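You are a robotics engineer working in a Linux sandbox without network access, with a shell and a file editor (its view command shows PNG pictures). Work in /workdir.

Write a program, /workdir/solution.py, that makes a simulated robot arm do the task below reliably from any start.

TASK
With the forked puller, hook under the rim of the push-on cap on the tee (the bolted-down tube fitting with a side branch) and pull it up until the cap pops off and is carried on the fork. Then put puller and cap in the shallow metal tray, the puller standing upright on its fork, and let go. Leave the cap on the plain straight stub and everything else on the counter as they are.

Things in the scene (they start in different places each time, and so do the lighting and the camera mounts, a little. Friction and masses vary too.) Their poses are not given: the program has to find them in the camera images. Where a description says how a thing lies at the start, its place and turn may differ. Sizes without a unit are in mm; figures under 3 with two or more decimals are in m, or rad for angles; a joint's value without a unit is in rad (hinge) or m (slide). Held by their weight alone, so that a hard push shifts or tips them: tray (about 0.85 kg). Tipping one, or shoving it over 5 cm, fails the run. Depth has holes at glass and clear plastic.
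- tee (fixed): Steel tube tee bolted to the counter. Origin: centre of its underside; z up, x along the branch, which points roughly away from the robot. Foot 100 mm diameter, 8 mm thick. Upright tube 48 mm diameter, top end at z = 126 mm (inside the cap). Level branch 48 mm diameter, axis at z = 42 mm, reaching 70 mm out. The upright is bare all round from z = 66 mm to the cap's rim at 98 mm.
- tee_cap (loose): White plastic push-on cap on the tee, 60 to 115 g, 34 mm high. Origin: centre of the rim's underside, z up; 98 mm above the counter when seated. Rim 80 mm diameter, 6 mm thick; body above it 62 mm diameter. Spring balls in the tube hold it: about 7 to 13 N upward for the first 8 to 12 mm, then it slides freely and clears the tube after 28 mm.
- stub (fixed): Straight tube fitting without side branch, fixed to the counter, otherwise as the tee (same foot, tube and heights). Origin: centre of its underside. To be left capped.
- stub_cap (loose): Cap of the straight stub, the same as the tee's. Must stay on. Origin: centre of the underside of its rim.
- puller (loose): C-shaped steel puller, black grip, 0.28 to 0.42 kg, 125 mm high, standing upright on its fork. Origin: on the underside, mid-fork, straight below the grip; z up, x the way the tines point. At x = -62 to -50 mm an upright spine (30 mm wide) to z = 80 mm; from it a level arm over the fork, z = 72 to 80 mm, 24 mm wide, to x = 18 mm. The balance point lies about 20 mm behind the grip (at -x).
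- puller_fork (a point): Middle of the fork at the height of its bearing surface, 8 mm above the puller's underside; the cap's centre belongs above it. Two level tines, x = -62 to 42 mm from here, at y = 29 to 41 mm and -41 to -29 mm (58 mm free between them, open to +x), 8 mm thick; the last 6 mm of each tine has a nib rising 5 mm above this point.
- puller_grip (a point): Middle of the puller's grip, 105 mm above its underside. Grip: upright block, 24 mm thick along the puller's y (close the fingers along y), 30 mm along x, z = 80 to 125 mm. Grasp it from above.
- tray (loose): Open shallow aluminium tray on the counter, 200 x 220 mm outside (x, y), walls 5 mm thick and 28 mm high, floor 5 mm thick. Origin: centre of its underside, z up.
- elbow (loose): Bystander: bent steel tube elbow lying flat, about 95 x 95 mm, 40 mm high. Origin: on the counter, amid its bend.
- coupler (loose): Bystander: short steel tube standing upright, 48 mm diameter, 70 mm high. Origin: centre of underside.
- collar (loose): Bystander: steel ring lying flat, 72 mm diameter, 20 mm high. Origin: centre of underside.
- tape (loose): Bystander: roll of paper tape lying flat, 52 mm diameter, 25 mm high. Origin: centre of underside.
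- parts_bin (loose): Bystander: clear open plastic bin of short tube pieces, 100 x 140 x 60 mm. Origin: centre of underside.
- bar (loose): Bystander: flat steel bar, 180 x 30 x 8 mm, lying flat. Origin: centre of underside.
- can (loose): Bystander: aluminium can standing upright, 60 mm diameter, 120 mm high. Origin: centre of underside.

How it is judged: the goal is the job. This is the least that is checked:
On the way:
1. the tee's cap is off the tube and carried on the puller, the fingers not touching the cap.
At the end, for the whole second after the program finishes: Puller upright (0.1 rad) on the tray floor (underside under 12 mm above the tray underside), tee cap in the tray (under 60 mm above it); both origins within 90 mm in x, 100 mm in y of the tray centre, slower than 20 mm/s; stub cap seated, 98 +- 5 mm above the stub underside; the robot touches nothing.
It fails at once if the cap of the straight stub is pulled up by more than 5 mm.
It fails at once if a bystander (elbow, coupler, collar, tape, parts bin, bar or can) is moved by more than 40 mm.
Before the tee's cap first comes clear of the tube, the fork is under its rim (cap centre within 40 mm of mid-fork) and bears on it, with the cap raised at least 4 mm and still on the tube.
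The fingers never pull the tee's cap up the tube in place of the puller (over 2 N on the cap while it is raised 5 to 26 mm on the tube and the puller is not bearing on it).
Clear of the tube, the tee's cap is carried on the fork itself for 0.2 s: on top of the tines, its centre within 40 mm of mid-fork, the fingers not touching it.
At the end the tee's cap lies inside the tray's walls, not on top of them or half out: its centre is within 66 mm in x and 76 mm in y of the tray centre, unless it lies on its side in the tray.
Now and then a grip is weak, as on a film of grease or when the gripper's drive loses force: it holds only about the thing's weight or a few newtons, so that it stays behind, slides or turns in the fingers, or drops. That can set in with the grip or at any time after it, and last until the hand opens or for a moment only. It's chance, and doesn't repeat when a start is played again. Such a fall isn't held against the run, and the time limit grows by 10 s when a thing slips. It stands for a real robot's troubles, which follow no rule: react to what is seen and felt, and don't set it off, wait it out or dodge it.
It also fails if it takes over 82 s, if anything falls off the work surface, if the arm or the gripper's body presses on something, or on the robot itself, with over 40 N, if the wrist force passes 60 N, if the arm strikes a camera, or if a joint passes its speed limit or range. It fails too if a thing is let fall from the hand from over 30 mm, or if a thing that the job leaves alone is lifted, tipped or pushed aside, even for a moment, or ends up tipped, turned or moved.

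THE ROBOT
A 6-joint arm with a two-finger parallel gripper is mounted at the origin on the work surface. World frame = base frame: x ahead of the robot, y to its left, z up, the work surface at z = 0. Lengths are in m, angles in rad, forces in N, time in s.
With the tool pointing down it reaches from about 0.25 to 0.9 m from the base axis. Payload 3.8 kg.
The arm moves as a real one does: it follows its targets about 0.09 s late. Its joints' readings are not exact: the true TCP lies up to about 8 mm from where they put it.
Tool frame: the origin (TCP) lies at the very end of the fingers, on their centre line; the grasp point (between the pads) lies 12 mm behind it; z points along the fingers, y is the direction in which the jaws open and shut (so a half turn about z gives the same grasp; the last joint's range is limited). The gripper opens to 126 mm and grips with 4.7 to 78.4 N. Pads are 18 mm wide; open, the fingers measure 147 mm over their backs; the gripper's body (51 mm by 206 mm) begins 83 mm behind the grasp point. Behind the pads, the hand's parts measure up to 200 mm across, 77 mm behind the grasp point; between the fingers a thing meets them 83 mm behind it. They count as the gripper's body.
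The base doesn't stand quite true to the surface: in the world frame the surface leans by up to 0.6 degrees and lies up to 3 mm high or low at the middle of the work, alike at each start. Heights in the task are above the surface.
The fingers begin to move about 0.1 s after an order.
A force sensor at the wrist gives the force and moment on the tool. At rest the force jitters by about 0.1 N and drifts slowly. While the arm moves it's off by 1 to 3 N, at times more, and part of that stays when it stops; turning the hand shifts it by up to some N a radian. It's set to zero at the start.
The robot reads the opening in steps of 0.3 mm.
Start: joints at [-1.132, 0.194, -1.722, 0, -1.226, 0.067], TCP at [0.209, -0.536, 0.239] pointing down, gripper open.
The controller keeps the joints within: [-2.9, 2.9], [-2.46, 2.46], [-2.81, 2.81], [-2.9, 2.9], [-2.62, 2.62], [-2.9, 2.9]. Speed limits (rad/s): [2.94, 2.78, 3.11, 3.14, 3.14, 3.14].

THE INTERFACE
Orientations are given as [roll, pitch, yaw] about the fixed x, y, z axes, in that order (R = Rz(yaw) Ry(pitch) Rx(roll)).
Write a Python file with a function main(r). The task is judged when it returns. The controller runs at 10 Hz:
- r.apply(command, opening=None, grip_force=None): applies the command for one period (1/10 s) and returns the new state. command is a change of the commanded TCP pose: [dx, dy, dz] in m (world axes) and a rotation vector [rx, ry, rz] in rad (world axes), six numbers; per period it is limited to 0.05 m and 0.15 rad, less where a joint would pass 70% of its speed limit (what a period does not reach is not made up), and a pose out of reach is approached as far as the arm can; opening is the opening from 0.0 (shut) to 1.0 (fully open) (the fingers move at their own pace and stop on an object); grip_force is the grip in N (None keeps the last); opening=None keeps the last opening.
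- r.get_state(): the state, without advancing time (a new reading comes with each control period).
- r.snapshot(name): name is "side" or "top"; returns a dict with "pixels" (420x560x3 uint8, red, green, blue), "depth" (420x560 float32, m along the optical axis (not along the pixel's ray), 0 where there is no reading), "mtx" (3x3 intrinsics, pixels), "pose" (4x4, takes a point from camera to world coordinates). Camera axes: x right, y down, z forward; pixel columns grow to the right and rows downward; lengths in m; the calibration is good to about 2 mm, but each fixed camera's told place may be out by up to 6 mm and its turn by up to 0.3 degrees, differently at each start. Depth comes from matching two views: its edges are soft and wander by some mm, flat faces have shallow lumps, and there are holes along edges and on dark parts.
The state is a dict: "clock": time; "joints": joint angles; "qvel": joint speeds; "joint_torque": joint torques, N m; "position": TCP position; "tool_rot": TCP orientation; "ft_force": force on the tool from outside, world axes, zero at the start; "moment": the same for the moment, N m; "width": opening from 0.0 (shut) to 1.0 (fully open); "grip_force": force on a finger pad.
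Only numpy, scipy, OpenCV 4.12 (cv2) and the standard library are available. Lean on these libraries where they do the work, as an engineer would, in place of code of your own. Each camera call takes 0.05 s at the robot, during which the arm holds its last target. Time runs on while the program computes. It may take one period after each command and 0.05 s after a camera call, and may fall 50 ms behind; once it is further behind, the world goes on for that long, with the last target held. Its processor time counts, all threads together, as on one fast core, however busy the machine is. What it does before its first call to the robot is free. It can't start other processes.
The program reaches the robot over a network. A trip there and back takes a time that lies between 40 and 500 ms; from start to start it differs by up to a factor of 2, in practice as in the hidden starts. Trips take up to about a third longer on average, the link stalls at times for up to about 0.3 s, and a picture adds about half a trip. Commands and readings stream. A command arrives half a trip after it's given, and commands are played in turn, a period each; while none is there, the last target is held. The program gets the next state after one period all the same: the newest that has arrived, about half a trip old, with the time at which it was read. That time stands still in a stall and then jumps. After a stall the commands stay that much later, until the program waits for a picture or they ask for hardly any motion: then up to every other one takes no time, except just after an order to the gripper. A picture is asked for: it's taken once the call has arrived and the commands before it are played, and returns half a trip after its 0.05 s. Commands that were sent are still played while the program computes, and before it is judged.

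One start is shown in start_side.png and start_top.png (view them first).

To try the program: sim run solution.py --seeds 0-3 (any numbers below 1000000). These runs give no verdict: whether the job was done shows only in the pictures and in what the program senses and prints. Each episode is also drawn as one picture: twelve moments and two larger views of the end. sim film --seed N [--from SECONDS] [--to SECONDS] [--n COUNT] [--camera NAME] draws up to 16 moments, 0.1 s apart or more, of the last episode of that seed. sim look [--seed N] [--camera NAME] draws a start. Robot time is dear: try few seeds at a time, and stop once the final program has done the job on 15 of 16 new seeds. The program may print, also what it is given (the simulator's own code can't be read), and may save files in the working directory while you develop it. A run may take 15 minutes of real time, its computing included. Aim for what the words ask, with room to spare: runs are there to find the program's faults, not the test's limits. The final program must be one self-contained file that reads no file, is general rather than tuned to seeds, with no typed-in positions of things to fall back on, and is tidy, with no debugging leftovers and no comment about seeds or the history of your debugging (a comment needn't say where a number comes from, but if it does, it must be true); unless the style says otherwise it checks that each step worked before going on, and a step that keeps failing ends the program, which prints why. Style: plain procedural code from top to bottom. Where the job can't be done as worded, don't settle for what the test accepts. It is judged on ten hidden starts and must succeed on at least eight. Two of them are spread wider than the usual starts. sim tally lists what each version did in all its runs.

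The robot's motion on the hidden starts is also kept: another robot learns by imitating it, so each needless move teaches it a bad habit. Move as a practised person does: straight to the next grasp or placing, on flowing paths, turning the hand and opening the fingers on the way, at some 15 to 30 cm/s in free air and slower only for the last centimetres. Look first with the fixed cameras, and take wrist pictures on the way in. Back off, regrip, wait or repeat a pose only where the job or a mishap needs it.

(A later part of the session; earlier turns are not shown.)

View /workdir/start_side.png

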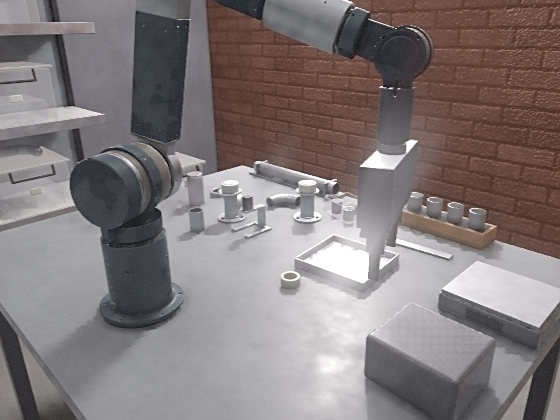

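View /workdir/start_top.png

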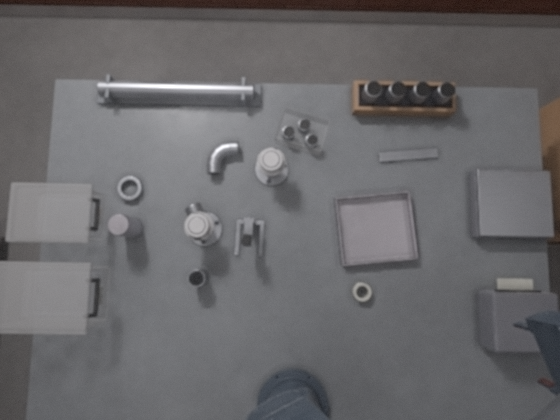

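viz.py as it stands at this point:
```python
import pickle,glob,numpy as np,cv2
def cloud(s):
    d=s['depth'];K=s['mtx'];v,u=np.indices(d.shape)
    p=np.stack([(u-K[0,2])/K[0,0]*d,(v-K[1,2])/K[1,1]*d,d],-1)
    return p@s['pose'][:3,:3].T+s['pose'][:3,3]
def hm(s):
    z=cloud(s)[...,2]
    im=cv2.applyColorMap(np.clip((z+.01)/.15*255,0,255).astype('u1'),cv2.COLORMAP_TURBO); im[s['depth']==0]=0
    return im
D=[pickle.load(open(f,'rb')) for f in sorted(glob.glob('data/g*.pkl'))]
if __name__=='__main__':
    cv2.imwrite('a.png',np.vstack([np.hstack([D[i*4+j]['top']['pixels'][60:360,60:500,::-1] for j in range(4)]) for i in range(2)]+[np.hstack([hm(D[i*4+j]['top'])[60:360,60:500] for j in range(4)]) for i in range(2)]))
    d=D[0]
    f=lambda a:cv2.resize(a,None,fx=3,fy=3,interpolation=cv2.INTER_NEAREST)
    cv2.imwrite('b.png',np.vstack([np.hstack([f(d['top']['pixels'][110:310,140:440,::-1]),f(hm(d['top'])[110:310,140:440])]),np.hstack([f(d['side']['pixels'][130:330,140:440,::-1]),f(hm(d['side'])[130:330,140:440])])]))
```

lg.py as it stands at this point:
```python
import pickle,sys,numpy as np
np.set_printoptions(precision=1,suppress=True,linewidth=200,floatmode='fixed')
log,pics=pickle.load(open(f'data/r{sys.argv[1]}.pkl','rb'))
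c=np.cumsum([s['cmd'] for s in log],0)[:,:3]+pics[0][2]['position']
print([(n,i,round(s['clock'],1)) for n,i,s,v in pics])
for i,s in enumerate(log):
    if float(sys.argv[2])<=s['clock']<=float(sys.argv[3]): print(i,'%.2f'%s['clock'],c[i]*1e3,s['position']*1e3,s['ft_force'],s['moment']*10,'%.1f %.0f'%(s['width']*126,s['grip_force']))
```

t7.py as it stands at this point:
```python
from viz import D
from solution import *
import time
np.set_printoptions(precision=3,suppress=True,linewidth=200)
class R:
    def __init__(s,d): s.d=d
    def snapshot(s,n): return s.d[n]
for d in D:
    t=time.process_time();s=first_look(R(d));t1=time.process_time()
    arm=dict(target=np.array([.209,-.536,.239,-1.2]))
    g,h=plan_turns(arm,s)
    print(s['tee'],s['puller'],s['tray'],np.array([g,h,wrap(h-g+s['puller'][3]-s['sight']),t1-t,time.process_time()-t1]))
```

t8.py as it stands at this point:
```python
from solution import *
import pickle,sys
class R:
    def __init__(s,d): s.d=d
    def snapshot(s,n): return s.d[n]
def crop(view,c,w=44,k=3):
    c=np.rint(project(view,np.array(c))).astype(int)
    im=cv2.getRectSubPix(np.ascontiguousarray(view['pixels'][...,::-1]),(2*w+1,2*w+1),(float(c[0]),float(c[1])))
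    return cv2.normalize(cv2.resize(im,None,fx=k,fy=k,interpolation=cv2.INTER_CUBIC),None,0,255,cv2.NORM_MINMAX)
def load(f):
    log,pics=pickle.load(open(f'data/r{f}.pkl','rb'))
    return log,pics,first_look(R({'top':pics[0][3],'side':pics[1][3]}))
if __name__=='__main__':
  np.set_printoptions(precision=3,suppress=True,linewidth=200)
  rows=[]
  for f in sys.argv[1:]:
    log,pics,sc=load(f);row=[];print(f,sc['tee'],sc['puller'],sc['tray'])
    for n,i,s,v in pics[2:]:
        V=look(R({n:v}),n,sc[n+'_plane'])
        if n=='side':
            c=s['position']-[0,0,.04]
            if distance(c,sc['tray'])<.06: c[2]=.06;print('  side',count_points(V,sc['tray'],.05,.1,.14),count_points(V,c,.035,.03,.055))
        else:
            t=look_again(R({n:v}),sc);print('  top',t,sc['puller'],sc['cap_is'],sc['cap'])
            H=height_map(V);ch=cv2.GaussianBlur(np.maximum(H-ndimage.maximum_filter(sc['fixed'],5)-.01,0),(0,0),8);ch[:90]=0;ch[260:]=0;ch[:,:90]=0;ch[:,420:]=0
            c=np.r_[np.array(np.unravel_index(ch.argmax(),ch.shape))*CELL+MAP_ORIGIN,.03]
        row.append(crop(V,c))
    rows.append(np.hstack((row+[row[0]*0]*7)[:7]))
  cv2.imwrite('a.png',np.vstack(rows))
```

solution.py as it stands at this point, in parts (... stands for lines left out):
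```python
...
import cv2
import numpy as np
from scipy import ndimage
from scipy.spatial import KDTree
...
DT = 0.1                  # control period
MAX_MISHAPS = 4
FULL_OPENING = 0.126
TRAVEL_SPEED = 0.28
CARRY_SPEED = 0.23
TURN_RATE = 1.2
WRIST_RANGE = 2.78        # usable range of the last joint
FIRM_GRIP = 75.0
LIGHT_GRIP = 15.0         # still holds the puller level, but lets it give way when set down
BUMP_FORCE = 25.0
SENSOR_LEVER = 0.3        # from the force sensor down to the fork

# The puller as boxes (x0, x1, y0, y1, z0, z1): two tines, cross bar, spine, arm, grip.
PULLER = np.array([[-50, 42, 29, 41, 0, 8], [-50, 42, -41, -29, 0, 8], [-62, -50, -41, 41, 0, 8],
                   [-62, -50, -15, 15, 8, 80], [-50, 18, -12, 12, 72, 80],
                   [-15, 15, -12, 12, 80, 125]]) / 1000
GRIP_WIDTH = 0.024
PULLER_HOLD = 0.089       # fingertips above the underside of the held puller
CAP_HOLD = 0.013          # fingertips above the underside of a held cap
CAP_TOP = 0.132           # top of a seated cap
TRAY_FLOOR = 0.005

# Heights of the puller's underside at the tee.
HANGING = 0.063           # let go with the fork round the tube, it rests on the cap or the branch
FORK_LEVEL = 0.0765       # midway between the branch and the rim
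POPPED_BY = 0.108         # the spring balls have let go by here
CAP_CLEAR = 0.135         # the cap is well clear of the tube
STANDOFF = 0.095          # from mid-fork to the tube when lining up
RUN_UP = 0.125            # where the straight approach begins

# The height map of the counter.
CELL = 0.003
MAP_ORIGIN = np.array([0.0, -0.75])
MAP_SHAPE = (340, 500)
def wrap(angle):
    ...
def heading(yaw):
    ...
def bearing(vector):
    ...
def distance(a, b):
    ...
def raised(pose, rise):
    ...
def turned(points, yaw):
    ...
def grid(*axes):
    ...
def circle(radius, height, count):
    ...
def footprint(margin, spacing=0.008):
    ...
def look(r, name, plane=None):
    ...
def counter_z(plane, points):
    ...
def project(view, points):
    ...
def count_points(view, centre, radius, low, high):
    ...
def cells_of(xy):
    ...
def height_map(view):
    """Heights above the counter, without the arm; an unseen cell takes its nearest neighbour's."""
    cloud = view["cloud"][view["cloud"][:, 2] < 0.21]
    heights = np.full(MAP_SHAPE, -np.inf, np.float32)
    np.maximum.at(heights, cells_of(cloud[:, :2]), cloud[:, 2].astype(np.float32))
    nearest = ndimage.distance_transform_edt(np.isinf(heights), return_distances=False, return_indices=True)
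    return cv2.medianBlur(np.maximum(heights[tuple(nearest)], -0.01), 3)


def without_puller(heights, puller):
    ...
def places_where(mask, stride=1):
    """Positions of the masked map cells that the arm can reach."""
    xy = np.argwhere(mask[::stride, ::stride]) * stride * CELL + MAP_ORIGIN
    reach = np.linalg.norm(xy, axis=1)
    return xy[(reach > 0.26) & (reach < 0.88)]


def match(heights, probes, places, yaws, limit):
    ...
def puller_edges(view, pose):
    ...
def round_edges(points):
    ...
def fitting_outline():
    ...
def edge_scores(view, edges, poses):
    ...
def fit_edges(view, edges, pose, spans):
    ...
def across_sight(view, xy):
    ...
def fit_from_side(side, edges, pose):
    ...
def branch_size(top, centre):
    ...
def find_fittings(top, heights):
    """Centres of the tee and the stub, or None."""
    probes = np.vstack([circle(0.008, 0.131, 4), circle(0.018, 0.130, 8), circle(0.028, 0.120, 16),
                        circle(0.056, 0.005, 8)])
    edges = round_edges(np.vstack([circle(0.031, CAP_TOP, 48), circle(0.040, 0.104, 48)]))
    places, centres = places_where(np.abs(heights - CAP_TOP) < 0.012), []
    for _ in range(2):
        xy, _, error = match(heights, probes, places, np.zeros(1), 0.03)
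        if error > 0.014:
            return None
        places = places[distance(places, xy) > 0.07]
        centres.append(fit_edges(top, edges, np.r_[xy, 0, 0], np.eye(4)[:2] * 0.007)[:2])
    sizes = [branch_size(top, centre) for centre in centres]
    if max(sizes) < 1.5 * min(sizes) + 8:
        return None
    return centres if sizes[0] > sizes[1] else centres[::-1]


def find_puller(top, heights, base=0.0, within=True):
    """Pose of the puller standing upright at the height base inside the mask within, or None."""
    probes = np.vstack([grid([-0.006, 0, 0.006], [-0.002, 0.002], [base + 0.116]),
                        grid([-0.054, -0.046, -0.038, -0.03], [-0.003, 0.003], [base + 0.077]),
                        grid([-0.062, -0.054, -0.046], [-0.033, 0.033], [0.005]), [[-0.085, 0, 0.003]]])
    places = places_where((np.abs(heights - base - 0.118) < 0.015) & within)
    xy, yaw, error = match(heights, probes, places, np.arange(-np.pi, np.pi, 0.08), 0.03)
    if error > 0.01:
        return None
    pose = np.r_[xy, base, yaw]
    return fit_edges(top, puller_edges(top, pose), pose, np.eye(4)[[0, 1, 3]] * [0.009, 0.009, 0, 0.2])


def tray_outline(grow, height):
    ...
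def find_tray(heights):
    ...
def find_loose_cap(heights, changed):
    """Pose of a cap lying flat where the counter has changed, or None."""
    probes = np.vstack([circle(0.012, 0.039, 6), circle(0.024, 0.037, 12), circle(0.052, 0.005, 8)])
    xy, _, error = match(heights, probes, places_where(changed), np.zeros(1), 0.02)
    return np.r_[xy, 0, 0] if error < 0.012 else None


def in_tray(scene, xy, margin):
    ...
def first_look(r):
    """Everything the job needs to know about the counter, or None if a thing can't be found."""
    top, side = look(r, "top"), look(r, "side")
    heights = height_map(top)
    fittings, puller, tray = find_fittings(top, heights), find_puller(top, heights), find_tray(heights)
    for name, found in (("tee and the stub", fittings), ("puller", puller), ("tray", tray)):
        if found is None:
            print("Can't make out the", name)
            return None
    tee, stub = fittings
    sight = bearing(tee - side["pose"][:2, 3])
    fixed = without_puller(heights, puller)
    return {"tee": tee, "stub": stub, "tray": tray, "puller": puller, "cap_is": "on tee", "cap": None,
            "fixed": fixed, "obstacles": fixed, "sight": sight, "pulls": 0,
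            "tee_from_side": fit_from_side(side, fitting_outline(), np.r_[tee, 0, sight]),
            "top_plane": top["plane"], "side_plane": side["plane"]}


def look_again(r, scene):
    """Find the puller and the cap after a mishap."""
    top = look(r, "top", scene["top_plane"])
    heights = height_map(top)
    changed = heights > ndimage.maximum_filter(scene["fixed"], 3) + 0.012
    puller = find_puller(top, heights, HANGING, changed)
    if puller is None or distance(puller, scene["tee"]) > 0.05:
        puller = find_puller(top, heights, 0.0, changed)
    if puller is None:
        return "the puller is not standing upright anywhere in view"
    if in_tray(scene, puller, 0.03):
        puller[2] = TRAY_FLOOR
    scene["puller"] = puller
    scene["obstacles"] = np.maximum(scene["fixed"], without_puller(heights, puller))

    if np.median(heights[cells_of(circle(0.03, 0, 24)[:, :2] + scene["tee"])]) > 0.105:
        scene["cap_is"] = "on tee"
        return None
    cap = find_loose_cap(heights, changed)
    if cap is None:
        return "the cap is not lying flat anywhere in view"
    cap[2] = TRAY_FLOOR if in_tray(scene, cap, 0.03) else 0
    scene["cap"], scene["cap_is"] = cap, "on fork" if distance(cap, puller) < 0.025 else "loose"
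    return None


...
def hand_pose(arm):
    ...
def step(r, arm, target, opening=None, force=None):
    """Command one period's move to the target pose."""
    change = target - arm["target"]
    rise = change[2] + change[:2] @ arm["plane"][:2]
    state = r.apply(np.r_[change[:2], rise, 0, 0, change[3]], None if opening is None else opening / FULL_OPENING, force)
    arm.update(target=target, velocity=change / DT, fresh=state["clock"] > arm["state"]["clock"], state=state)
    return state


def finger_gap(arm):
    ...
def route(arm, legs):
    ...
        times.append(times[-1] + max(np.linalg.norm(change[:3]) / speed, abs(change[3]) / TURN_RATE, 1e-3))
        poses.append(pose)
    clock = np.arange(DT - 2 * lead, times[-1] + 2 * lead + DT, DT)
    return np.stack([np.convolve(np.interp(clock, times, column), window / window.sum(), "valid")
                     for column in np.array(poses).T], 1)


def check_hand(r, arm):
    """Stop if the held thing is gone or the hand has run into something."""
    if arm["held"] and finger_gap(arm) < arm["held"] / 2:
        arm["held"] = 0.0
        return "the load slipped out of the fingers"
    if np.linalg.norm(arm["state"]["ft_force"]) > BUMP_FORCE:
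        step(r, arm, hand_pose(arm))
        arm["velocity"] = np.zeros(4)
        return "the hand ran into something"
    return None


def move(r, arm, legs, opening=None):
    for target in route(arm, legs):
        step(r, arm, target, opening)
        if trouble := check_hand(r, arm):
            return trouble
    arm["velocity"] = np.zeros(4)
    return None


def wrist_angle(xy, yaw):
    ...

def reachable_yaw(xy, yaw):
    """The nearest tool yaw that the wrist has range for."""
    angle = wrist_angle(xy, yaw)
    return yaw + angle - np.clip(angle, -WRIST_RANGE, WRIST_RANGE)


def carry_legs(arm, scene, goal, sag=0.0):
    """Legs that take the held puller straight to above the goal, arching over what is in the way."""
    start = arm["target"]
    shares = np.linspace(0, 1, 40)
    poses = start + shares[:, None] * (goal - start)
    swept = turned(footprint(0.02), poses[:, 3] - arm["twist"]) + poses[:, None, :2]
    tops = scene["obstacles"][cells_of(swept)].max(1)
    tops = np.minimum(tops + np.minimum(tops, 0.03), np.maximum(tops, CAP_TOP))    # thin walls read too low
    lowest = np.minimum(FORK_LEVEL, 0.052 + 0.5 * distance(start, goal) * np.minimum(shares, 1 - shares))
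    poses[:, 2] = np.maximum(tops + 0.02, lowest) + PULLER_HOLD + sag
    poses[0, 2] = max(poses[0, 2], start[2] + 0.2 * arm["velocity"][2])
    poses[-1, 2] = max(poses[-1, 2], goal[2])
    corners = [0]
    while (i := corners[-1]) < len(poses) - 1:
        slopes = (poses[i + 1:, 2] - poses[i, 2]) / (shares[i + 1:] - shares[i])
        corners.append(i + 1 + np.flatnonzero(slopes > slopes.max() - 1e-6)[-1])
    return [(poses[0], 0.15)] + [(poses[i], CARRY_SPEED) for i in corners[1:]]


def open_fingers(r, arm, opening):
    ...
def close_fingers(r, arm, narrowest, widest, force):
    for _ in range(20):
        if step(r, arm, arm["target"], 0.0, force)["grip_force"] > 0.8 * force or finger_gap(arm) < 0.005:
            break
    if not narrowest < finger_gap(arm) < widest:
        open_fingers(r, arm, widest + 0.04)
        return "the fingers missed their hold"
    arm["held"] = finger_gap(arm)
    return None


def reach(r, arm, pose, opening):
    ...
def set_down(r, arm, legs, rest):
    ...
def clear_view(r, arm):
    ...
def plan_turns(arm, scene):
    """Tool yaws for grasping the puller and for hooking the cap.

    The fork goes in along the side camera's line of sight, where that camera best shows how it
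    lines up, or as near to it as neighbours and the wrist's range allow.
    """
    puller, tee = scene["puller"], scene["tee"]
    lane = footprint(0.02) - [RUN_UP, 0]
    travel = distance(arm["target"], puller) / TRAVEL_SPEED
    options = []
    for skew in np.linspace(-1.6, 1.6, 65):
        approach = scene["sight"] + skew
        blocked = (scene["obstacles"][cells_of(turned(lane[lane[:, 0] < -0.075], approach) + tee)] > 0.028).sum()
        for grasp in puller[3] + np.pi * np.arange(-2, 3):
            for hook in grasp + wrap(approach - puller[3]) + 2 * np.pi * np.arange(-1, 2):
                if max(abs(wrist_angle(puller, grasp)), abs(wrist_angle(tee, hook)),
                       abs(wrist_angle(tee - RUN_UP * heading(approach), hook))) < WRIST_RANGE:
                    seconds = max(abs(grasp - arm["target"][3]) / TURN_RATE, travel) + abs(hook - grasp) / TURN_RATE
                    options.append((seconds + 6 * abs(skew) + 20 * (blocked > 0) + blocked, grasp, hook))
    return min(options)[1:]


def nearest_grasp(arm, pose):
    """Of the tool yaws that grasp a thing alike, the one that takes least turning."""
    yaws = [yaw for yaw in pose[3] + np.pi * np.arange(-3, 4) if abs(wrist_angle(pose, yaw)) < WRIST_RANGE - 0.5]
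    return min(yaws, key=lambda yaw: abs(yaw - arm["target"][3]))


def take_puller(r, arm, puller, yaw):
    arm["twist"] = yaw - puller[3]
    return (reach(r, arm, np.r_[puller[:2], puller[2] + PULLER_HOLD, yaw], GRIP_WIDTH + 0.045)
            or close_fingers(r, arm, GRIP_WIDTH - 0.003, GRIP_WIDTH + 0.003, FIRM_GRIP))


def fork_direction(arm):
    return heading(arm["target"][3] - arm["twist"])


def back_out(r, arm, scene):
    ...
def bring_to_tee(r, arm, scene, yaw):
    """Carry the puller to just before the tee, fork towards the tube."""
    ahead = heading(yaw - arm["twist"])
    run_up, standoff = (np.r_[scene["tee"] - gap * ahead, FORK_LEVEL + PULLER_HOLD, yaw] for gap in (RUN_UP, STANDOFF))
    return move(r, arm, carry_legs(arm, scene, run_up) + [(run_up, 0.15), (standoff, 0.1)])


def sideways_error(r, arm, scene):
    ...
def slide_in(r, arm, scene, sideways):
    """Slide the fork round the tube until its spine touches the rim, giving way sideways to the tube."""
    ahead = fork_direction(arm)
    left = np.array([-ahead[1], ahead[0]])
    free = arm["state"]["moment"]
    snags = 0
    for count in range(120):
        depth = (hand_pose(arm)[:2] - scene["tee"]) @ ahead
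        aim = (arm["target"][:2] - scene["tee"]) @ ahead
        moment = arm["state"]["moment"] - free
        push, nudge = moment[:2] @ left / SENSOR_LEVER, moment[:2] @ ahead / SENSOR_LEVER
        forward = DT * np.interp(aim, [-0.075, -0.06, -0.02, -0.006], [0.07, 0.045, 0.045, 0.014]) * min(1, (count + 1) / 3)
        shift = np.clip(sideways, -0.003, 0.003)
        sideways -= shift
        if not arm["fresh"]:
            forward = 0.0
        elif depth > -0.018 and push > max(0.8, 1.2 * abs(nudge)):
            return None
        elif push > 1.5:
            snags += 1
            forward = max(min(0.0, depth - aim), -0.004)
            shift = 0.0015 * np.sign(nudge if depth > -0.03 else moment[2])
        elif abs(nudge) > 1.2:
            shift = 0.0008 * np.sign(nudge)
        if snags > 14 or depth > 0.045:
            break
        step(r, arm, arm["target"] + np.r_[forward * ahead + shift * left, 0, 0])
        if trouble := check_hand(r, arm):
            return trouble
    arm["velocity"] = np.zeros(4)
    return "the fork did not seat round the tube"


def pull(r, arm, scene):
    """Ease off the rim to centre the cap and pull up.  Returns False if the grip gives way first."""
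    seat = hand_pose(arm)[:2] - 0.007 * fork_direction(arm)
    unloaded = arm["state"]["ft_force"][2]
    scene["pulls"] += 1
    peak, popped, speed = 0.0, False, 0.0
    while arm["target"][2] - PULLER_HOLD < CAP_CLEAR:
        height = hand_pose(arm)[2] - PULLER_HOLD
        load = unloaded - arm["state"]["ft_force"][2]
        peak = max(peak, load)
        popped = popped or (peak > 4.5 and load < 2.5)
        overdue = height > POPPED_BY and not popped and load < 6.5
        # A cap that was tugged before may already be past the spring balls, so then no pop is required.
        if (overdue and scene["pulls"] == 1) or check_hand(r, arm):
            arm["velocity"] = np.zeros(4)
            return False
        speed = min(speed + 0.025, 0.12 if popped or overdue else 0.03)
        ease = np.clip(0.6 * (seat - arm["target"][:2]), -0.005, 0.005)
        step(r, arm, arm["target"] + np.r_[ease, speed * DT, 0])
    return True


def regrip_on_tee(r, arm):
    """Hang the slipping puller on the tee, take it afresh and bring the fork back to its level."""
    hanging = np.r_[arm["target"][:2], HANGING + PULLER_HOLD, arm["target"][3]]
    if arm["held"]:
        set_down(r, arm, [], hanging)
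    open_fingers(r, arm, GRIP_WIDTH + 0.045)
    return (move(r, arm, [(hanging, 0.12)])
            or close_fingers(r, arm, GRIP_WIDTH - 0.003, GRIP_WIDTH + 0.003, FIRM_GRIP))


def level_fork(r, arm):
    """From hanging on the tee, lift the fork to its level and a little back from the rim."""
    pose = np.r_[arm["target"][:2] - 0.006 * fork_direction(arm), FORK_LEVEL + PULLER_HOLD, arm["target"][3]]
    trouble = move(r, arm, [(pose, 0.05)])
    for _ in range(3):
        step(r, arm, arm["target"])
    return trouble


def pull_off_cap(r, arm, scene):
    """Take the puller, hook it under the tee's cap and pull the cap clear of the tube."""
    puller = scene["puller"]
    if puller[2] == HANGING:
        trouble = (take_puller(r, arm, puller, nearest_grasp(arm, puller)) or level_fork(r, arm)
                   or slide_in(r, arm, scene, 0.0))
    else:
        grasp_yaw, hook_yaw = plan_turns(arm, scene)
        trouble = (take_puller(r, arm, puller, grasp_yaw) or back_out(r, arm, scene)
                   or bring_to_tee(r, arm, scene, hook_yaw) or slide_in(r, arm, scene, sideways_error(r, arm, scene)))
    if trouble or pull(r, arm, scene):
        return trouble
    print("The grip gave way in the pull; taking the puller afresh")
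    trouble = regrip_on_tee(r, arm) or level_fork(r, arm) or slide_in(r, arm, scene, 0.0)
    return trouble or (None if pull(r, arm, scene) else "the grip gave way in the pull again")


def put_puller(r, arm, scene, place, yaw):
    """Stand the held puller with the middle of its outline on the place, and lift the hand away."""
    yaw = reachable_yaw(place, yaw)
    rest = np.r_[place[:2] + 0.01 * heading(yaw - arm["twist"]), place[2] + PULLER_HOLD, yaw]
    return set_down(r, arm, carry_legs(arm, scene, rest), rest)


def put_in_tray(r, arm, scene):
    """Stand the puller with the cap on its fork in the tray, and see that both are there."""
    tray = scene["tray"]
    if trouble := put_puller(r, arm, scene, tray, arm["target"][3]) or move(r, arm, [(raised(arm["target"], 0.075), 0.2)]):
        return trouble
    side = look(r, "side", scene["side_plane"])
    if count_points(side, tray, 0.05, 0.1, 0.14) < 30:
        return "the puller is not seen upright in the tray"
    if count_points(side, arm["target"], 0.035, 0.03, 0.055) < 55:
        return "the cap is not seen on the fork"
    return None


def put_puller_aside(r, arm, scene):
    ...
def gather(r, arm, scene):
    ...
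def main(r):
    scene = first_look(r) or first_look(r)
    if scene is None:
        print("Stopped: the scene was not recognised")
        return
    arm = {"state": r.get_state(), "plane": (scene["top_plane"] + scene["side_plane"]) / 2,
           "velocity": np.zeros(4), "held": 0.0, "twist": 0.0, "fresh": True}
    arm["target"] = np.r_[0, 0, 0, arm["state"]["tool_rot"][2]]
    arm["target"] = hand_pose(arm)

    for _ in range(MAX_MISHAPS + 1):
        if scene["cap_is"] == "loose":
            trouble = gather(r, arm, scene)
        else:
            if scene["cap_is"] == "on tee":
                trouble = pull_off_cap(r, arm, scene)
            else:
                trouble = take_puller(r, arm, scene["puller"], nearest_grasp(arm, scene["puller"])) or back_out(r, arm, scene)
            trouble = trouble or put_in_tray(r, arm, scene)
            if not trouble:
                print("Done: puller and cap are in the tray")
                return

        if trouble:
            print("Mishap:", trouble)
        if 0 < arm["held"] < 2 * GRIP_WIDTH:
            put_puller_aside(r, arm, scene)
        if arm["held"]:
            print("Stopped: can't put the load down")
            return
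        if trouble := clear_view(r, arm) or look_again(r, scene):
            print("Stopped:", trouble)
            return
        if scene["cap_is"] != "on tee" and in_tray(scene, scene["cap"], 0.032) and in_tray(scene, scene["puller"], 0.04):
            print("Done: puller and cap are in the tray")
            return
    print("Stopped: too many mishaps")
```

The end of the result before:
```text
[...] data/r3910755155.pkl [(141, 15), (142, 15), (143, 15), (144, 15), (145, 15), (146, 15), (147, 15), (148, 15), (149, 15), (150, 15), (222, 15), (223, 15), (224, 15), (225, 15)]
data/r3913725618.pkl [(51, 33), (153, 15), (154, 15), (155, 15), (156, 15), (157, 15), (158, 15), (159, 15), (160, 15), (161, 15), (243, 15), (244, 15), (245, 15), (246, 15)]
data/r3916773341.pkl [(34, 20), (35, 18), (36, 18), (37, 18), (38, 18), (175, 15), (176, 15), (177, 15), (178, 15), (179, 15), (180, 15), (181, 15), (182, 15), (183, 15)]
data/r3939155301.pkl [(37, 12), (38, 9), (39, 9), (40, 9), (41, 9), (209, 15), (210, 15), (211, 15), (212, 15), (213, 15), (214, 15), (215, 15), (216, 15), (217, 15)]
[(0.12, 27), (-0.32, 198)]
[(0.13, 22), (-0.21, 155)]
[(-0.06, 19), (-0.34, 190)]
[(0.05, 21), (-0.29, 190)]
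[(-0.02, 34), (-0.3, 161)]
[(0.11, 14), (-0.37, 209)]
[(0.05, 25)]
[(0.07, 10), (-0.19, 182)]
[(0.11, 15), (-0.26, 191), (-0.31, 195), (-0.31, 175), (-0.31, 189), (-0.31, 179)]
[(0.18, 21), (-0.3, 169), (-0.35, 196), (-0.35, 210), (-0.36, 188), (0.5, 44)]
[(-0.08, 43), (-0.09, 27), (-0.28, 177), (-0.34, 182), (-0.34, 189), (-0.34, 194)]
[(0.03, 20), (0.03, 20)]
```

```bash
cd /workdir; cat > t10.py <<'E'
from t8 import *
import glob
from viz import D
def cands(top,heights,base=0):
    probes = np.vstack([grid([-0.006, 0, 0.006], [-0.002, 0.002], [base + 0.116]),
                        grid([-0.054, -0.046, -0.038, -0.03], [-0.003, 0.003], [base + 0.077]),
                        grid([-0.062, -0.054, -0.046], [-0.033, 0.033], [0.005]), [[-0.085, 0, 0.003]]])
    places = places_where((np.abs(heights - base - 0.118) < 0.015));o=[]
    for k in range(3):
        xy, yaw, error = match(heights, probes, places, np.arange(-np.pi, np.pi, 0.08), 0.03)
        places=places[distance(places,xy)>.07]
        pose = np.r_[xy, base, yaw];e=puller_edges(top, pose)
        p=fit_edges(top, e, pose, np.eye(4)[[0, 1, 3]] * [0.009, 0.009, 0, 0.2])
        o.append('%.2f,%.2f e%.4f s%.2f'%(*xy,error,edge_scores(top,e,p[None])[0]))
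    print(' | '.join(o))
T=[d['top'] for d in D]+[v for f in sorted(glob.glob('data/r3[49]*.pkl')) for n,i,s,v in load(f[6:-4])[1] if n=='top']
for v in T:
    V=look(R({'top':v}),'top');cands(V,height_map(V))
E
python3 t10.py; python3 lg.py 3913725618 5.5 6.5
```

```text
0.46,0.05 e0.0025 s2.74 | 0.61,0.38 e0.0069 s2.17 | 0.61,-0.10 e0.0082 s2.09
0.58,0.05 e0.0025 s2.51 | 0.58,0.34 e0.0057 s2.25 | 0.49,0.52 e0.0070 s2.20
0.50,0.04 e0.0028 s2.95 | 0.52,0.44 e0.0061 s1.73 | 0.47,0.22 e0.0070 s2.11
0.46,0.11 e0.0027 s2.87 | 0.47,0.50 e0.0067 s2.66 | 0.54,-0.11 e0.0074 s2.19
0.49,-0.05 e0.0023 s2.26 | 0.57,0.31 e0.0066 s2.08 | 0.27,-0.69 e0.0070 s1.88
0.44,0.11 e0.0028 s2.93 | 0.59,0.26 e0.0068 s2.24 | 0.50,0.48 e0.0083 s1.93
0.46,-0.02 e0.0022 s2.49 | 0.64,0.31 e0.0090 s2.03 | 0.50,0.48 e0.0093 s1.64
0.49,0.12 e0.0024 s2.51 | 0.65,0.04 e0.0077 s1.94 | 0.23,-0.68 e0.0080 s1.63
0.46,0.11 e0.0027 s2.87 | 0.47,0.50 e0.0067 s2.66 | 0.54,-0.11 e0.0074 s2.19
0.57,-0.33 e0.0041 s2.56 | 0.53,-0.10 e0.0062 s2.15 | 0.05,-0.54 e0.0085 s1.95
0.49,0.12 e0.0024 s2.51 | 0.65,0.04 e0.0077 s1.94 | 0.23,-0.68 e0.0080 s1.63
0.61,-0.22 e0.0035 s2.93 | 0.64,0.03 e0.0066 s2.05 | 0.68,0.28 e0.0081 s2.10
0.49,-0.05 e0.0023 s2.26 | 0.57,0.31 e0.0066 s2.08 | 0.27,-0.69 e0.0070 s1.88
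0.43,-0.34 e0.0049 s2.67 | 0.55,0.31 e0.0069 s2.17 | 0.07,-0.28 e0.0083 s2.09
0.58,0.05 e0.0025 s2.51 | 0.58,0.34 e0.0057 s2.25 | 0.49,0.52 e0.0070 s2.20
0.46,-0.30 e0.0046 s2.47 | 0.57,0.34 e0.0062 s2.41 | 0.49,0.52 e0.0078 s2.32
0.46,-0.02 e0.0022 s2.49 | 0.64,0.31 e0.0090 s2.03 | 0.50,0.48 e0.0093 s1.64
0.56,-0.31 e0.0048 s2.37 | 0.64,0.10 e0.0056 s2.01 | 0.49,0.48 e0.0098 s1.74
0.44,0.11 e0.0028 s2.93 | 0.59,0.26 e0.0068 s2.24 | 0.50,0.48 e0.0083 s1.93
0.49,-0.38 e0.0054 s3.13 | 0.57,0.26 e0.0067 s2.40 | 0.17,-0.38 e0.0095 s1.62
0.49,0.07 e0.0021 s2.78 | 0.65,0.31 e0.0070 s2.34 | 0.45,0.46 e0.0086 s2.08
0.47,-0.20 e0.0037 s3.02 | 0.63,0.31 e0.0057 s2.36 | 0.46,0.45 e0.0061 s1.99
0.48,0.10 e0.0022 s2.90 | 0.45,0.47 e0.0067 s2.30 | 0.65,0.38 e0.0073 s2.10
0.57,-0.27 e0.0041 s2.50 | 0.65,0.37 e0.0068 s2.28 | 0.42,0.47 e0.0087 s2.42
0.60,-0.32 e0.0050 s2.68 | 0.65,0.37 e0.0070 s2.27 | 0.43,0.46 e0.0077 s2.52
0.60,-0.32 e0.0050 s2.68 | 0.65,0.37 e0.0058 s2.42 | 0.42,0.47 e0.0090 s2.40
0.60,-0.32 e0.0054 s2.68 | 0.44,0.46 e0.0064 s2.45 | 0.65,0.37 e0.0065 s2.33
0.60,-0.32 e0.0045 s2.67 | 0.65,0.37 e0.0072 s2.29 | 0.45,0.47 e0.0075 s2.40
0.37,0.18 e0.0029 s2.75 | 0.52,-0.12 e0.0067 s1.93 | 0.43,0.50 e0.0077 s1.92
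0.48,-0.31 e0.0038 s2.60 | 0.43,0.50 e0.0058 s1.99 | 0.53,-0.09 e0.0065 s2.33
0.46,-0.36 e0.0046 s2.81 | 0.04,-0.55 e0.0060 s2.56 | 0.52,-0.09 e0.0063 s2.16
0.47,-0.36 e0.0045 s2.88 | 0.43,0.50 e0.0051 s1.98 | 0.52,-0.09 e0.0067 s2.23
0.46,-0.36 e0.0048 s2.89 | 0.53,-0.09 e0.0072 s2.33 | 0.44,0.50 e0.0083 s1.98
0.43,0.50 e0.0048 s1.93 | 0.47,-0.36 e0.0048 s2.83 | 0.53,-0.09 e0.0064 s2.19
0.44,-0.08 e0.0034 s3.09 | 0.49,0.48 e0.0078 s1.99 | 0.21,-0.66 e0.0079 s2.01
0.43,-0.08 e0.0039 s2.92 | 0.47,0.49 e0.0073 s2.08 | 0.64,0.33 e0.0085 s1.95
0.57,-0.28 e0.0045 s2.76 | 0.51,0.06 e0.0063 s2.10 | 0.14,-0.53 e0.0082 s2.56
0.58,-0.34 e0.0056 s2.97 | 0.52,0.03 e0.0063 s2.13 | 0.49,0.49 e0.0076 s1.89
0.58,-0.34 e0.0052 s2.98 | 0.52,0.03 e0.0065 s2.15 | 0.14,-0.32 e0.0087 s2.60
0.58,-0.34 e0.0053 s3.07 | 0.49,0.47 e0.0057 s2.07 | 0.52,0.03 e0.0075 s2.17
0.43,0.02 e0.0022 s2.69 | 0.51,0.34 e0.0056 s2.33 | 0.49,0.49 e0.0080 s2.31
0.43,0.03 e0.0019 s2.72 | 0.51,0.34 e0.0070 s2.34 | 0.48,0.48 e0.0072 s2.46
[('top', 0, 0.2), ('side', 0, 0.4), ('side', 77, 8.5), ('side', 172, 18.3), ('top', 190, 20.3), ('top', 276, 29.2), ('top', 344, 36.4), ('top', 400, 42.3), ('top', 458, 48.4)]
49 5.57 [384.0 120.3 169.9] [378.0 155.8 150.4] [ 0.9  1.1 -2.7] [0.5 0.9 0.0] 23.7 74
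50 5.67 [385.8 104.4 177.9] [379.7 139.5 159.4] [ 0.3  0.0 -4.0] [ 0.1  0.8 -0.1] 23.7 74
51 5.77 [387.6  88.5 185.9] [381.4 124.8 166.7] [ 0.2 -1.0 -2.8] [ 0.1 -0.6  0.0] 23.7 33
52 5.88 [389.4  72.6 193.9] [383.4 107.5 175.3] [ 0.8  0.0 -2.3] [0.2 0.5 0.1] 23.5 75
53 5.97 [391.1  56.6 201.9] [385.2  92.9 182.6] [ 0.1 -0.1 -3.4] [0.3 0.8 0.0] 23.5 75
54 6.07 [392.9  40.7 209.9] [387.2  77.1 190.7] [ 0.2  0.0 -2.1] [0.5 0.6 0.0] 23.5 75
55 6.17 [394.7  24.8 217.9] [389.2  61.3 198.6] [ 0.3 -0.1 -2.8] [0.3 0.6 0.2] 23.5 75
56 6.27 [396.5   8.8 225.9] [391.2  45.4 206.6] [ 0.4 -0.1 -3.2] [0.6 0.6 0.0] 23.5 75
57 6.37 [398.3  -7.1 233.4] [393.2  29.6 214.6] [ 0.0 -0.5 -2.8] [0.5 0.3 0.1] 23.5 75
58 6.47 [400.1 -23.0 239.1] [395.3  12.4 223.2] [-1.0  0.5 -3.4] [0.6 0.4 0.1] 23.5 75
```

```bash
cd /workdir; python3 - <<'E'
s=open('solution.py').read()
def rep(a,b):
    global s
    assert s.count(a)==1,(s.count(a),a); s=s.replace(a,b)
rep('''    """Heights above the counter, without the arm; an unseen cell takes its nearest neighbour's."""''',
    '''    """Heights above the counter, without the arm, and where they were seen; gaps are filled from nearby."""''')
rep('''    nearest = ndimage.distance_transform_edt(np.isinf(heights), return_distances=False, return_indices=True)
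    return cv2.medianBlur(np.maximum(heights[tuple(nearest)], -0.01), 3)''',
'''    gap, nearest = ndimage.distance_transform_edt(np.isinf(heights), return_indices=True)
    return cv2.medianBlur(np.maximum(heights[tuple(nearest)], -0.01), 3), gap < 8''')
rep("return xy[(reach > 0.26) & (reach < 0.88)]","return xy[(xy[:, 0] > 0.2) & (reach > 0.26) & (reach < 0.88)]")
rep('''    places = places_where((np.abs(heights - base - 0.118) < 0.015) & within)
''','''    disc = cv2.getStructuringElement(cv2.MORPH_ELLIPSE, (15, 15))
    bulky = cv2.dilate(cv2.erode((heights > base + 0.095).astype(np.uint8), disc), disc, iterations=2)
    places = places_where((np.abs(heights - base - 0.118) < 0.015) & (bulky == 0) & within)
''')
rep("np.vstack([circle(0.012, 0.039, 6), circle(0.024, 0.037, 12), circle(0.052, 0.005, 8)])","np.vstack([circle(0.025, 0.034, 16), circle(0.055, 0.003, 12)])")
rep("np.r_[xy, 0, 0] if error < 0.012","np.r_[xy, 0, 0] if error < 0.008")
rep('''    heights = height_map(top)
    fittings''','''    heights, seen = height_map(top)
    fittings''')
rep('"obstacles": fixed, "sight": sight, "pulls": 0,','"obstacles": fixed, "seen": seen, "side_eye": side["pose"][:2, 3], "pulls": 0,')
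rep('''    heights = height_map(top)
    changed = heights > ndimage.maximum_filter(scene["fixed"], 3) + 0.012
''','''    heights, seen = height_map(top)
    changed = (heights > ndimage.maximum_filter(scene["fixed"], 3) + 0.012) & seen & scene["seen"]
''')
rep('''        return None
    cap = find_loose_cap(heights, changed)
    if cap is None:
        return "the cap is not lying flat anywhere in view"
    cap[2] = TRAY_FLOOR if in_tray(scene, cap, 0.03) else 0
    scene["cap"], scene["cap_is"] = cap, "on fork" if distance(cap, puller) < 0.025 else "loose"
    return None
''','''    elif count_points(top, puller, 0.04, 0.03, 0.052) > 100:
        scene["cap_is"], scene["cap"] = "on fork", puller
    elif (cap := find_loose_cap(heights, changed)) is not None:
        cap[2] = TRAY_FLOOR if in_tray(scene, cap, 0.03) else 0
        scene["cap_is"], scene["cap"] = "loose", cap
    else:
        return "the cap is not lying flat anywhere in view"
    return None
''')
rep('''    arm.update(target=target, velocity=change / DT, fresh=state["clock"] > arm["state"]["clock"], state=state)
''','''    arm.update(target=target, velocity=change / DT, fresh=state["clock"] > arm["state"]["clock"], state=state)
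    arm["weak_readings"] = arm["weak_readings"] + arm["fresh"] if state["grip_force"] < FIRM_GRIP / 2 else 0
''')
rep('''def check_hand(r, arm):
    """Stop if the held thing is gone or the hand has run into something."""
    if arm["held"] and finger_gap(arm) < arm["held"] / 2:
        arm["held"] = 0.0
        return "the load slipped out of the fingers"
    if np.linalg.norm(arm["state"]["ft_force"]) > BUMP_FORCE:
        step(r, arm, hand_pose(arm))
        arm["velocity"] = np.zeros(4)
        return "the hand ran into something"
    return None


def move(r, arm, legs, opening=None):
    for target in route(arm, legs):
        step(r, arm, target, opening)
        if trouble := check_hand(r, arm):
''','''def check_hand(r, arm, firm=False):
    """Stop if the load is gone, the hand has run into something, or a grip that must be firm has weakened."""
    if arm["held"] and finger_gap(arm) < arm["held"] / 2:
        arm["held"] = 0.0
        trouble = "the load slipped out of the fingers"
    elif np.linalg.norm(arm["state"]["ft_force"]) > BUMP_FORCE:
        step(r, arm, hand_pose(arm))
        trouble = "the hand ran into something"
    elif firm and arm["weak_readings"] >= 2:
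        trouble = WEAK_GRIP
    else:
        return None
    arm["velocity"] = np.zeros(4)
    return trouble


def move(r, arm, legs, opening=None, firm=False):
    for target in route(arm, legs):
        step(r, arm, target, opening)
        if trouble := check_hand(r, arm, firm):
''')
rep("SENSOR_LEVER = 0.3        # from the force sensor down to the fork\n",'SENSOR_LEVER = 0.3        # from the force sensor down to the fork\nWEAK_GRIP = "the grip gave way"\n')
rep("goal, sag=0.0)","goal)");rep(" + PULLER_HOLD + sag"," + PULLER_HOLD")
rep('approach = scene["sight"] + skew','approach = bearing(tee - scene["side_eye"]) + skew')
rep("(standoff, 0.1)])","(standoff, 0.1)], firm=True)")
rep('''shift * left, 0, 0])
        if trouble := check_hand(r, arm):''','''shift * left, 0, 0])
        if trouble := check_hand(r, arm, firm=True):''')
a=s.index('def pull(r');b=s.index('def put_puller(r')
s=s[:a]+'''def pull(r, arm, scene):
    """Ease off the rim to centre the cap, and pull up until it has popped and is clear of the tube."""
    seat = hand_pose(arm)[:2] - 0.007 * fork_direction(arm)
    unloaded = arm["state"]["ft_force"][2]
    scene["pulls"] += 1
    peak, popped, speed = 0.0, False, 0.0
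    while (aim := arm["target"][2] - PULLER_HOLD) < CAP_CLEAR:
        if trouble := check_hand(r, arm, firm=aim < CAP_ON_TUBE):
            return trouble
        load = unloaded - arm["state"]["ft_force"][2]
        peak = max(peak, load)
        popped = popped or (peak > 4.5 and load < 2.5)
        overdue = hand_pose(arm)[2] - PULLER_HOLD > POPPED_BY and not popped and load < 6.5
        # A cap that was tugged before may already be past the spring balls, so then no pop is required.
        if overdue and scene["pulls"] == 1:
            arm["velocity"] = np.zeros(4)
            return WEAK_GRIP
        speed = min(speed + 0.025, 0.12 if popped or overdue else 0.03)
        ease = np.clip(0.6 * (seat - arm["target"][:2]), -0.005, 0.005)
        step(r, arm, arm["target"] + np.r_[ease, speed * DT, 0])
    return None


def regrip(r, arm, hold):
    """Let the slipping puller rest where the hand pose hold would take it, and take it afresh."""
    print("The grip gave way; taking the puller afresh")
    if arm["held"] and arm["target"][2] > hold[2] + 0.02:
        set_down(r, arm, [], hold)
    elif arm["held"]:
        move(r, arm, [(hold, 0.08)])
    open_fingers(r, arm, GRIP_WIDTH + 0.045)
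    return move(r, arm, [(hold, 0.12)]) or close_on_puller(r, arm)


def hook_from_counter(r, arm, scene):
    """Take the standing puller and seat its fork round the tee's tube."""
    grasp_yaw, hook_yaw = plan_turns(arm, scene)
    if trouble := take_puller(r, arm, scene["puller"], grasp_yaw):
        return trouble
    hold = arm["target"]
    trouble = back_out(r, arm, scene) or bring_to_tee(r, arm, scene, hook_yaw)
    if trouble == WEAK_GRIP and np.linalg.norm((arm["target"] - hold)[:3]) < 0.035:
        trouble = regrip(r, arm, hold) or bring_to_tee(r, arm, scene, hook_yaw)
    return trouble or slide_in(r, arm, scene, sideways_error(r, arm, scene))


def hook_from_hanging(r, arm, scene):
    """Lift the puller that was taken hanging on the tee to its level, and seat its fork."""
    level = np.r_[arm["target"][:2] - 0.006 * fork_direction(arm), FORK_LEVEL + PULLER_HOLD, arm["target"][3]]
    if trouble := move(r, arm, [(level, 0.05)], firm=True):
        return trouble
    for _ in range(3):
        step(r, arm, level)
    return slide_in(r, arm, scene, 0.0)


def pull_off_cap(r, arm, scene):
    """Take the puller, hook it under the tee's cap and pull the cap clear of the tube."""
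    puller = scene["puller"]
    if puller[2] == HANGING:
        trouble = take_puller(r, arm, puller, nearest_grasp(arm, puller)) or hook_from_hanging(r, arm, scene)
    else:
        trouble = hook_from_counter(r, arm, scene)
    trouble = trouble or pull(r, arm, scene)
    if trouble == WEAK_GRIP and (arm["target"][:2] - scene["tee"]) @ fork_direction(arm) > -0.012 \\
            and distance(arm["target"], scene["tee"]) < 0.04:
        hold = np.r_[arm["target"][:2], HANGING + PULLER_HOLD, arm["target"][3]]
        trouble = regrip(r, arm, hold) or hook_from_hanging(r, arm, scene) or pull(r, arm, scene)
    return trouble


'''+s[b:]
rep("CAP_CLEAR = 0.135 ","CAP_ON_TUBE = 0.116       # the cap can still slide back down the tube\nCAP_CLEAR = 0.135 ")
rep('''def take_puller(r, arm, puller, yaw):
    arm["twist"] = yaw - puller[3]
    return (reach(r, arm, np.r_[puller[:2], puller[2] + PULLER_HOLD, yaw], GRIP_WIDTH + 0.045)
            or close_fingers(r, arm, GRIP_WIDTH - 0.003, GRIP_WIDTH + 0.003, FIRM_GRIP))
''','''def close_on_puller(r, arm):
    return close_fingers(r, arm, GRIP_WIDTH - 0.003, GRIP_WIDTH + 0.003, FIRM_GRIP)


def take_puller(r, arm, puller, yaw):
    arm["twist"] = yaw - puller[3]
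    hold = np.r_[puller[:2], puller[2] + PULLER_HOLD, yaw]
    return reach(r, arm, hold, GRIP_WIDTH + 0.045) or close_on_puller(r, arm)
''')
rep('''    for _ in range(20):
        if step(r, arm, arm["target"], 0.0, force)["grip_force"] > 0.8 * force or finger_gap(arm) < 0.005:
            break
''','''    touching = 0
    for _ in range(20):
        squeeze = step(r, arm, arm["target"], 0.0, force)["grip_force"]
        touching += squeeze > 1.0
        if squeeze > 0.8 * force or touching > 3 or finger_gap(arm) < 0.005:
            break
''')
rep('''    if trouble := put_puller(r, arm, scene, tray, arm["target"][3]) or move(r, arm, [(raised(arm["target"], 0.075), 0.2)]):
        return trouble
''','''    askew = wrap(arm["target"][3] - arm["twist"] - bearing(tray[:2] - scene["side_eye"]))
    turn = max(0.75 - abs(askew), 0) * (1 if askew > -0.2 else -1)    # so that the spine doesn't hide the cap
    trouble = put_puller(r, arm, scene, tray, arm["target"][3] + turn)
    if trouble := trouble or move(r, arm, [(raised(arm["target"], 0.075), 0.2)]):
        return trouble
''')
rep('turn = max(0.75 - abs(askew), 0) * (1 if askew > -0.2 else -1) ','turn = 0.0 if abs(askew) > 0.75 else np.copysign(0.75, askew) - askew ')
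rep("0.1, 0.14) < 30","0.1, 0.14) < 20")
rep('"twist": 0.0, "fresh": True}','"twist": 0.0, "fresh": True, "weak_readings": 0}')
open('solution.py','w').write(s)
E
sed -i 's/H=height_map(V);/H=height_map(V)[0];/' t8.py
python3 t7.py;  python3 t8.py 3916773341 3910755155 3913725618 | cut -c1-100; cat solution.py dbg.py > x.py; sim run x.py --seeds 14-19
```

```text
3916773341 [0.512 0.046] [ 0.439 -0.081  0.    -0.128] [ 0.567 -0.276  0.005 -0.071]
  top None [ 0.434 -0.09   0.    -0.136] on tee None
  side 79 34
  top None [ 0.569 -0.28   0.005  0.733] on fork [ 0.569 -0.28   0.005  0.733]
  top None [ 0.58  -0.337  0.005 -0.07 ] on fork [ 0.58  -0.337  0.005 -0.07 ]
  top None [ 0.58  -0.337  0.005 -0.056] on fork [ 0.58  -0.337  0.005 -0.056]
  top None [ 0.579 -0.336  0.005 -0.047] on fork [ 0.579 -0.336  0.005 -0.047]
3910755155 [0.637 0.349] [0.482 0.105 0.    0.658] [ 0.567 -0.261  0.005  0.349]
  side 101 18
  top None [ 0.57  -0.26   0.005  0.827] on fork [ 0.57  -0.26   0.005  0.827]
  top None [ 0.597 -0.314  0.005  0.229] on fork [ 0.597 -0.314  0.005  0.229]
  top None [ 0.597 -0.313  0.005  0.215] on fork [ 0.597 -0.313  0.005  0.215]
  top None [ 0.597 -0.314  0.005  0.229] on fork [ 0.597 -0.314  0.005  0.229]
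  top None [ 0.597 -0.313  0.005  0.229] on fork [ 0.597 -0.313  0.005  0.229]
3913725618 [ 0.511 -0.097] [ 0.378  0.177  0.    -2.858] [ 0.489 -0.297  0.005  0.029]
  side 85 30
  top None [ 0.481 -0.3    0.005  0.783] on fork [ 0.481 -0.3    0.005  0.783]
  top None [ 0.464 -0.351  0.005 -3.13 ] on fork [ 0.464 -0.351  0.005 -3.13 ]
  top None [ 0.464 -0.351  0.005 -3.156] on fork [ 0.464 -0.351  0.005 -3.156]
  top None [ 0.467 -0.359  0.005 -2.937] on fork [ 0.467 -0.359  0.005 -2.937]
  top None [ 0.463 -0.353  0.005 -3.126] on fork [ 0.463 -0.353  0.005 -3.126]
seed 14: ran (17.42 s, 0.12 s of it while the program computed)
  peaks (forces smoothed over 0.04 s; joint_speed as a share of its limit): {'wrist_N': 27.67, 'joint_speed': 0.35}
  printed:
    Done: puller and cap are in the tray
    LOG data/r4105347581.pkl
seed 15: ran (18.31 s, 0.12 s of it while the program computed)
  peaks (forces smoothed over 0.04 s; joint_speed as a share of its limit): {'wrist_N': 28.7, 'joint_speed': 0.45}
  printed:
    Done: puller and cap are in the tray
    LOG data/r4106028977.pkl
seed 16: ran (19.67 s, 0.12 s of it while the program computed)
  peaks (forces smoothed over 0.04 s; joint_speed as a share of its limit): {'wrist_N': 18.46, 'joint_speed': 0.32}
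  printed:
    Done: puller and cap are in the tray
    LOG data/r4106657886.pkl
seed 17: ran (17.98 s, 0.12 s of it while the program computed)
  peaks (forces smoothed over 0.04 s; joint_speed as a share of its limit): {'wrist_N': 29.13, 'joint_speed': 0.38}
  printed:
    Done: puller and cap are in the tray
    LOG data/r4103717723.pkl
seed 18: ran (20.57 s, 0.09 s of it while the program computed)
  peaks (forces smoothed over 0.04 s; joint_speed as a share of its limit): {'wrist_N': 29.45, 'joint_speed': 0.37}
  printed:
    Done: puller and cap are in the tray
    LOG data/r4126017956.pkl
seed 19: ran (19.08 s, 0.09 s of it while the program computed)
  peaks (forces smoothed over 0.04 s; joint_speed as a share of its limit): {'wrist_N': 26.61, 'joint_speed': 0.29}
  printed:
    Done: puller and cap are in the tray
    LOG data/r4126622965.pkl
seed 14 drawn, picture: /workdir/pics/film_33_14.png
seed 15 drawn, picture: /workdir/pics/film_33_15.png
seed 16 drawn, picture: /workdir/pics/film_33_16.png
seed 17 drawn, picture: /workdir/pics/film_33_17.png
seed 18 drawn, picture: /workdir/pics/film_33_18.png
seed 19 drawn, picture: /workdir/pics/film_33_19.png
6 run
Traceback (most recent call last):
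  File "/workdir/t7.py", line 12, in <module>
    print(s['tee'],s['puller'],s['tray'],np.array([g,h,wrap(h-g+s['puller'][3]-s['sight']),t1-t,time.process_time()-t1]))
                                                                               ~^^^^^^^^^
KeyError: 'sight'
```

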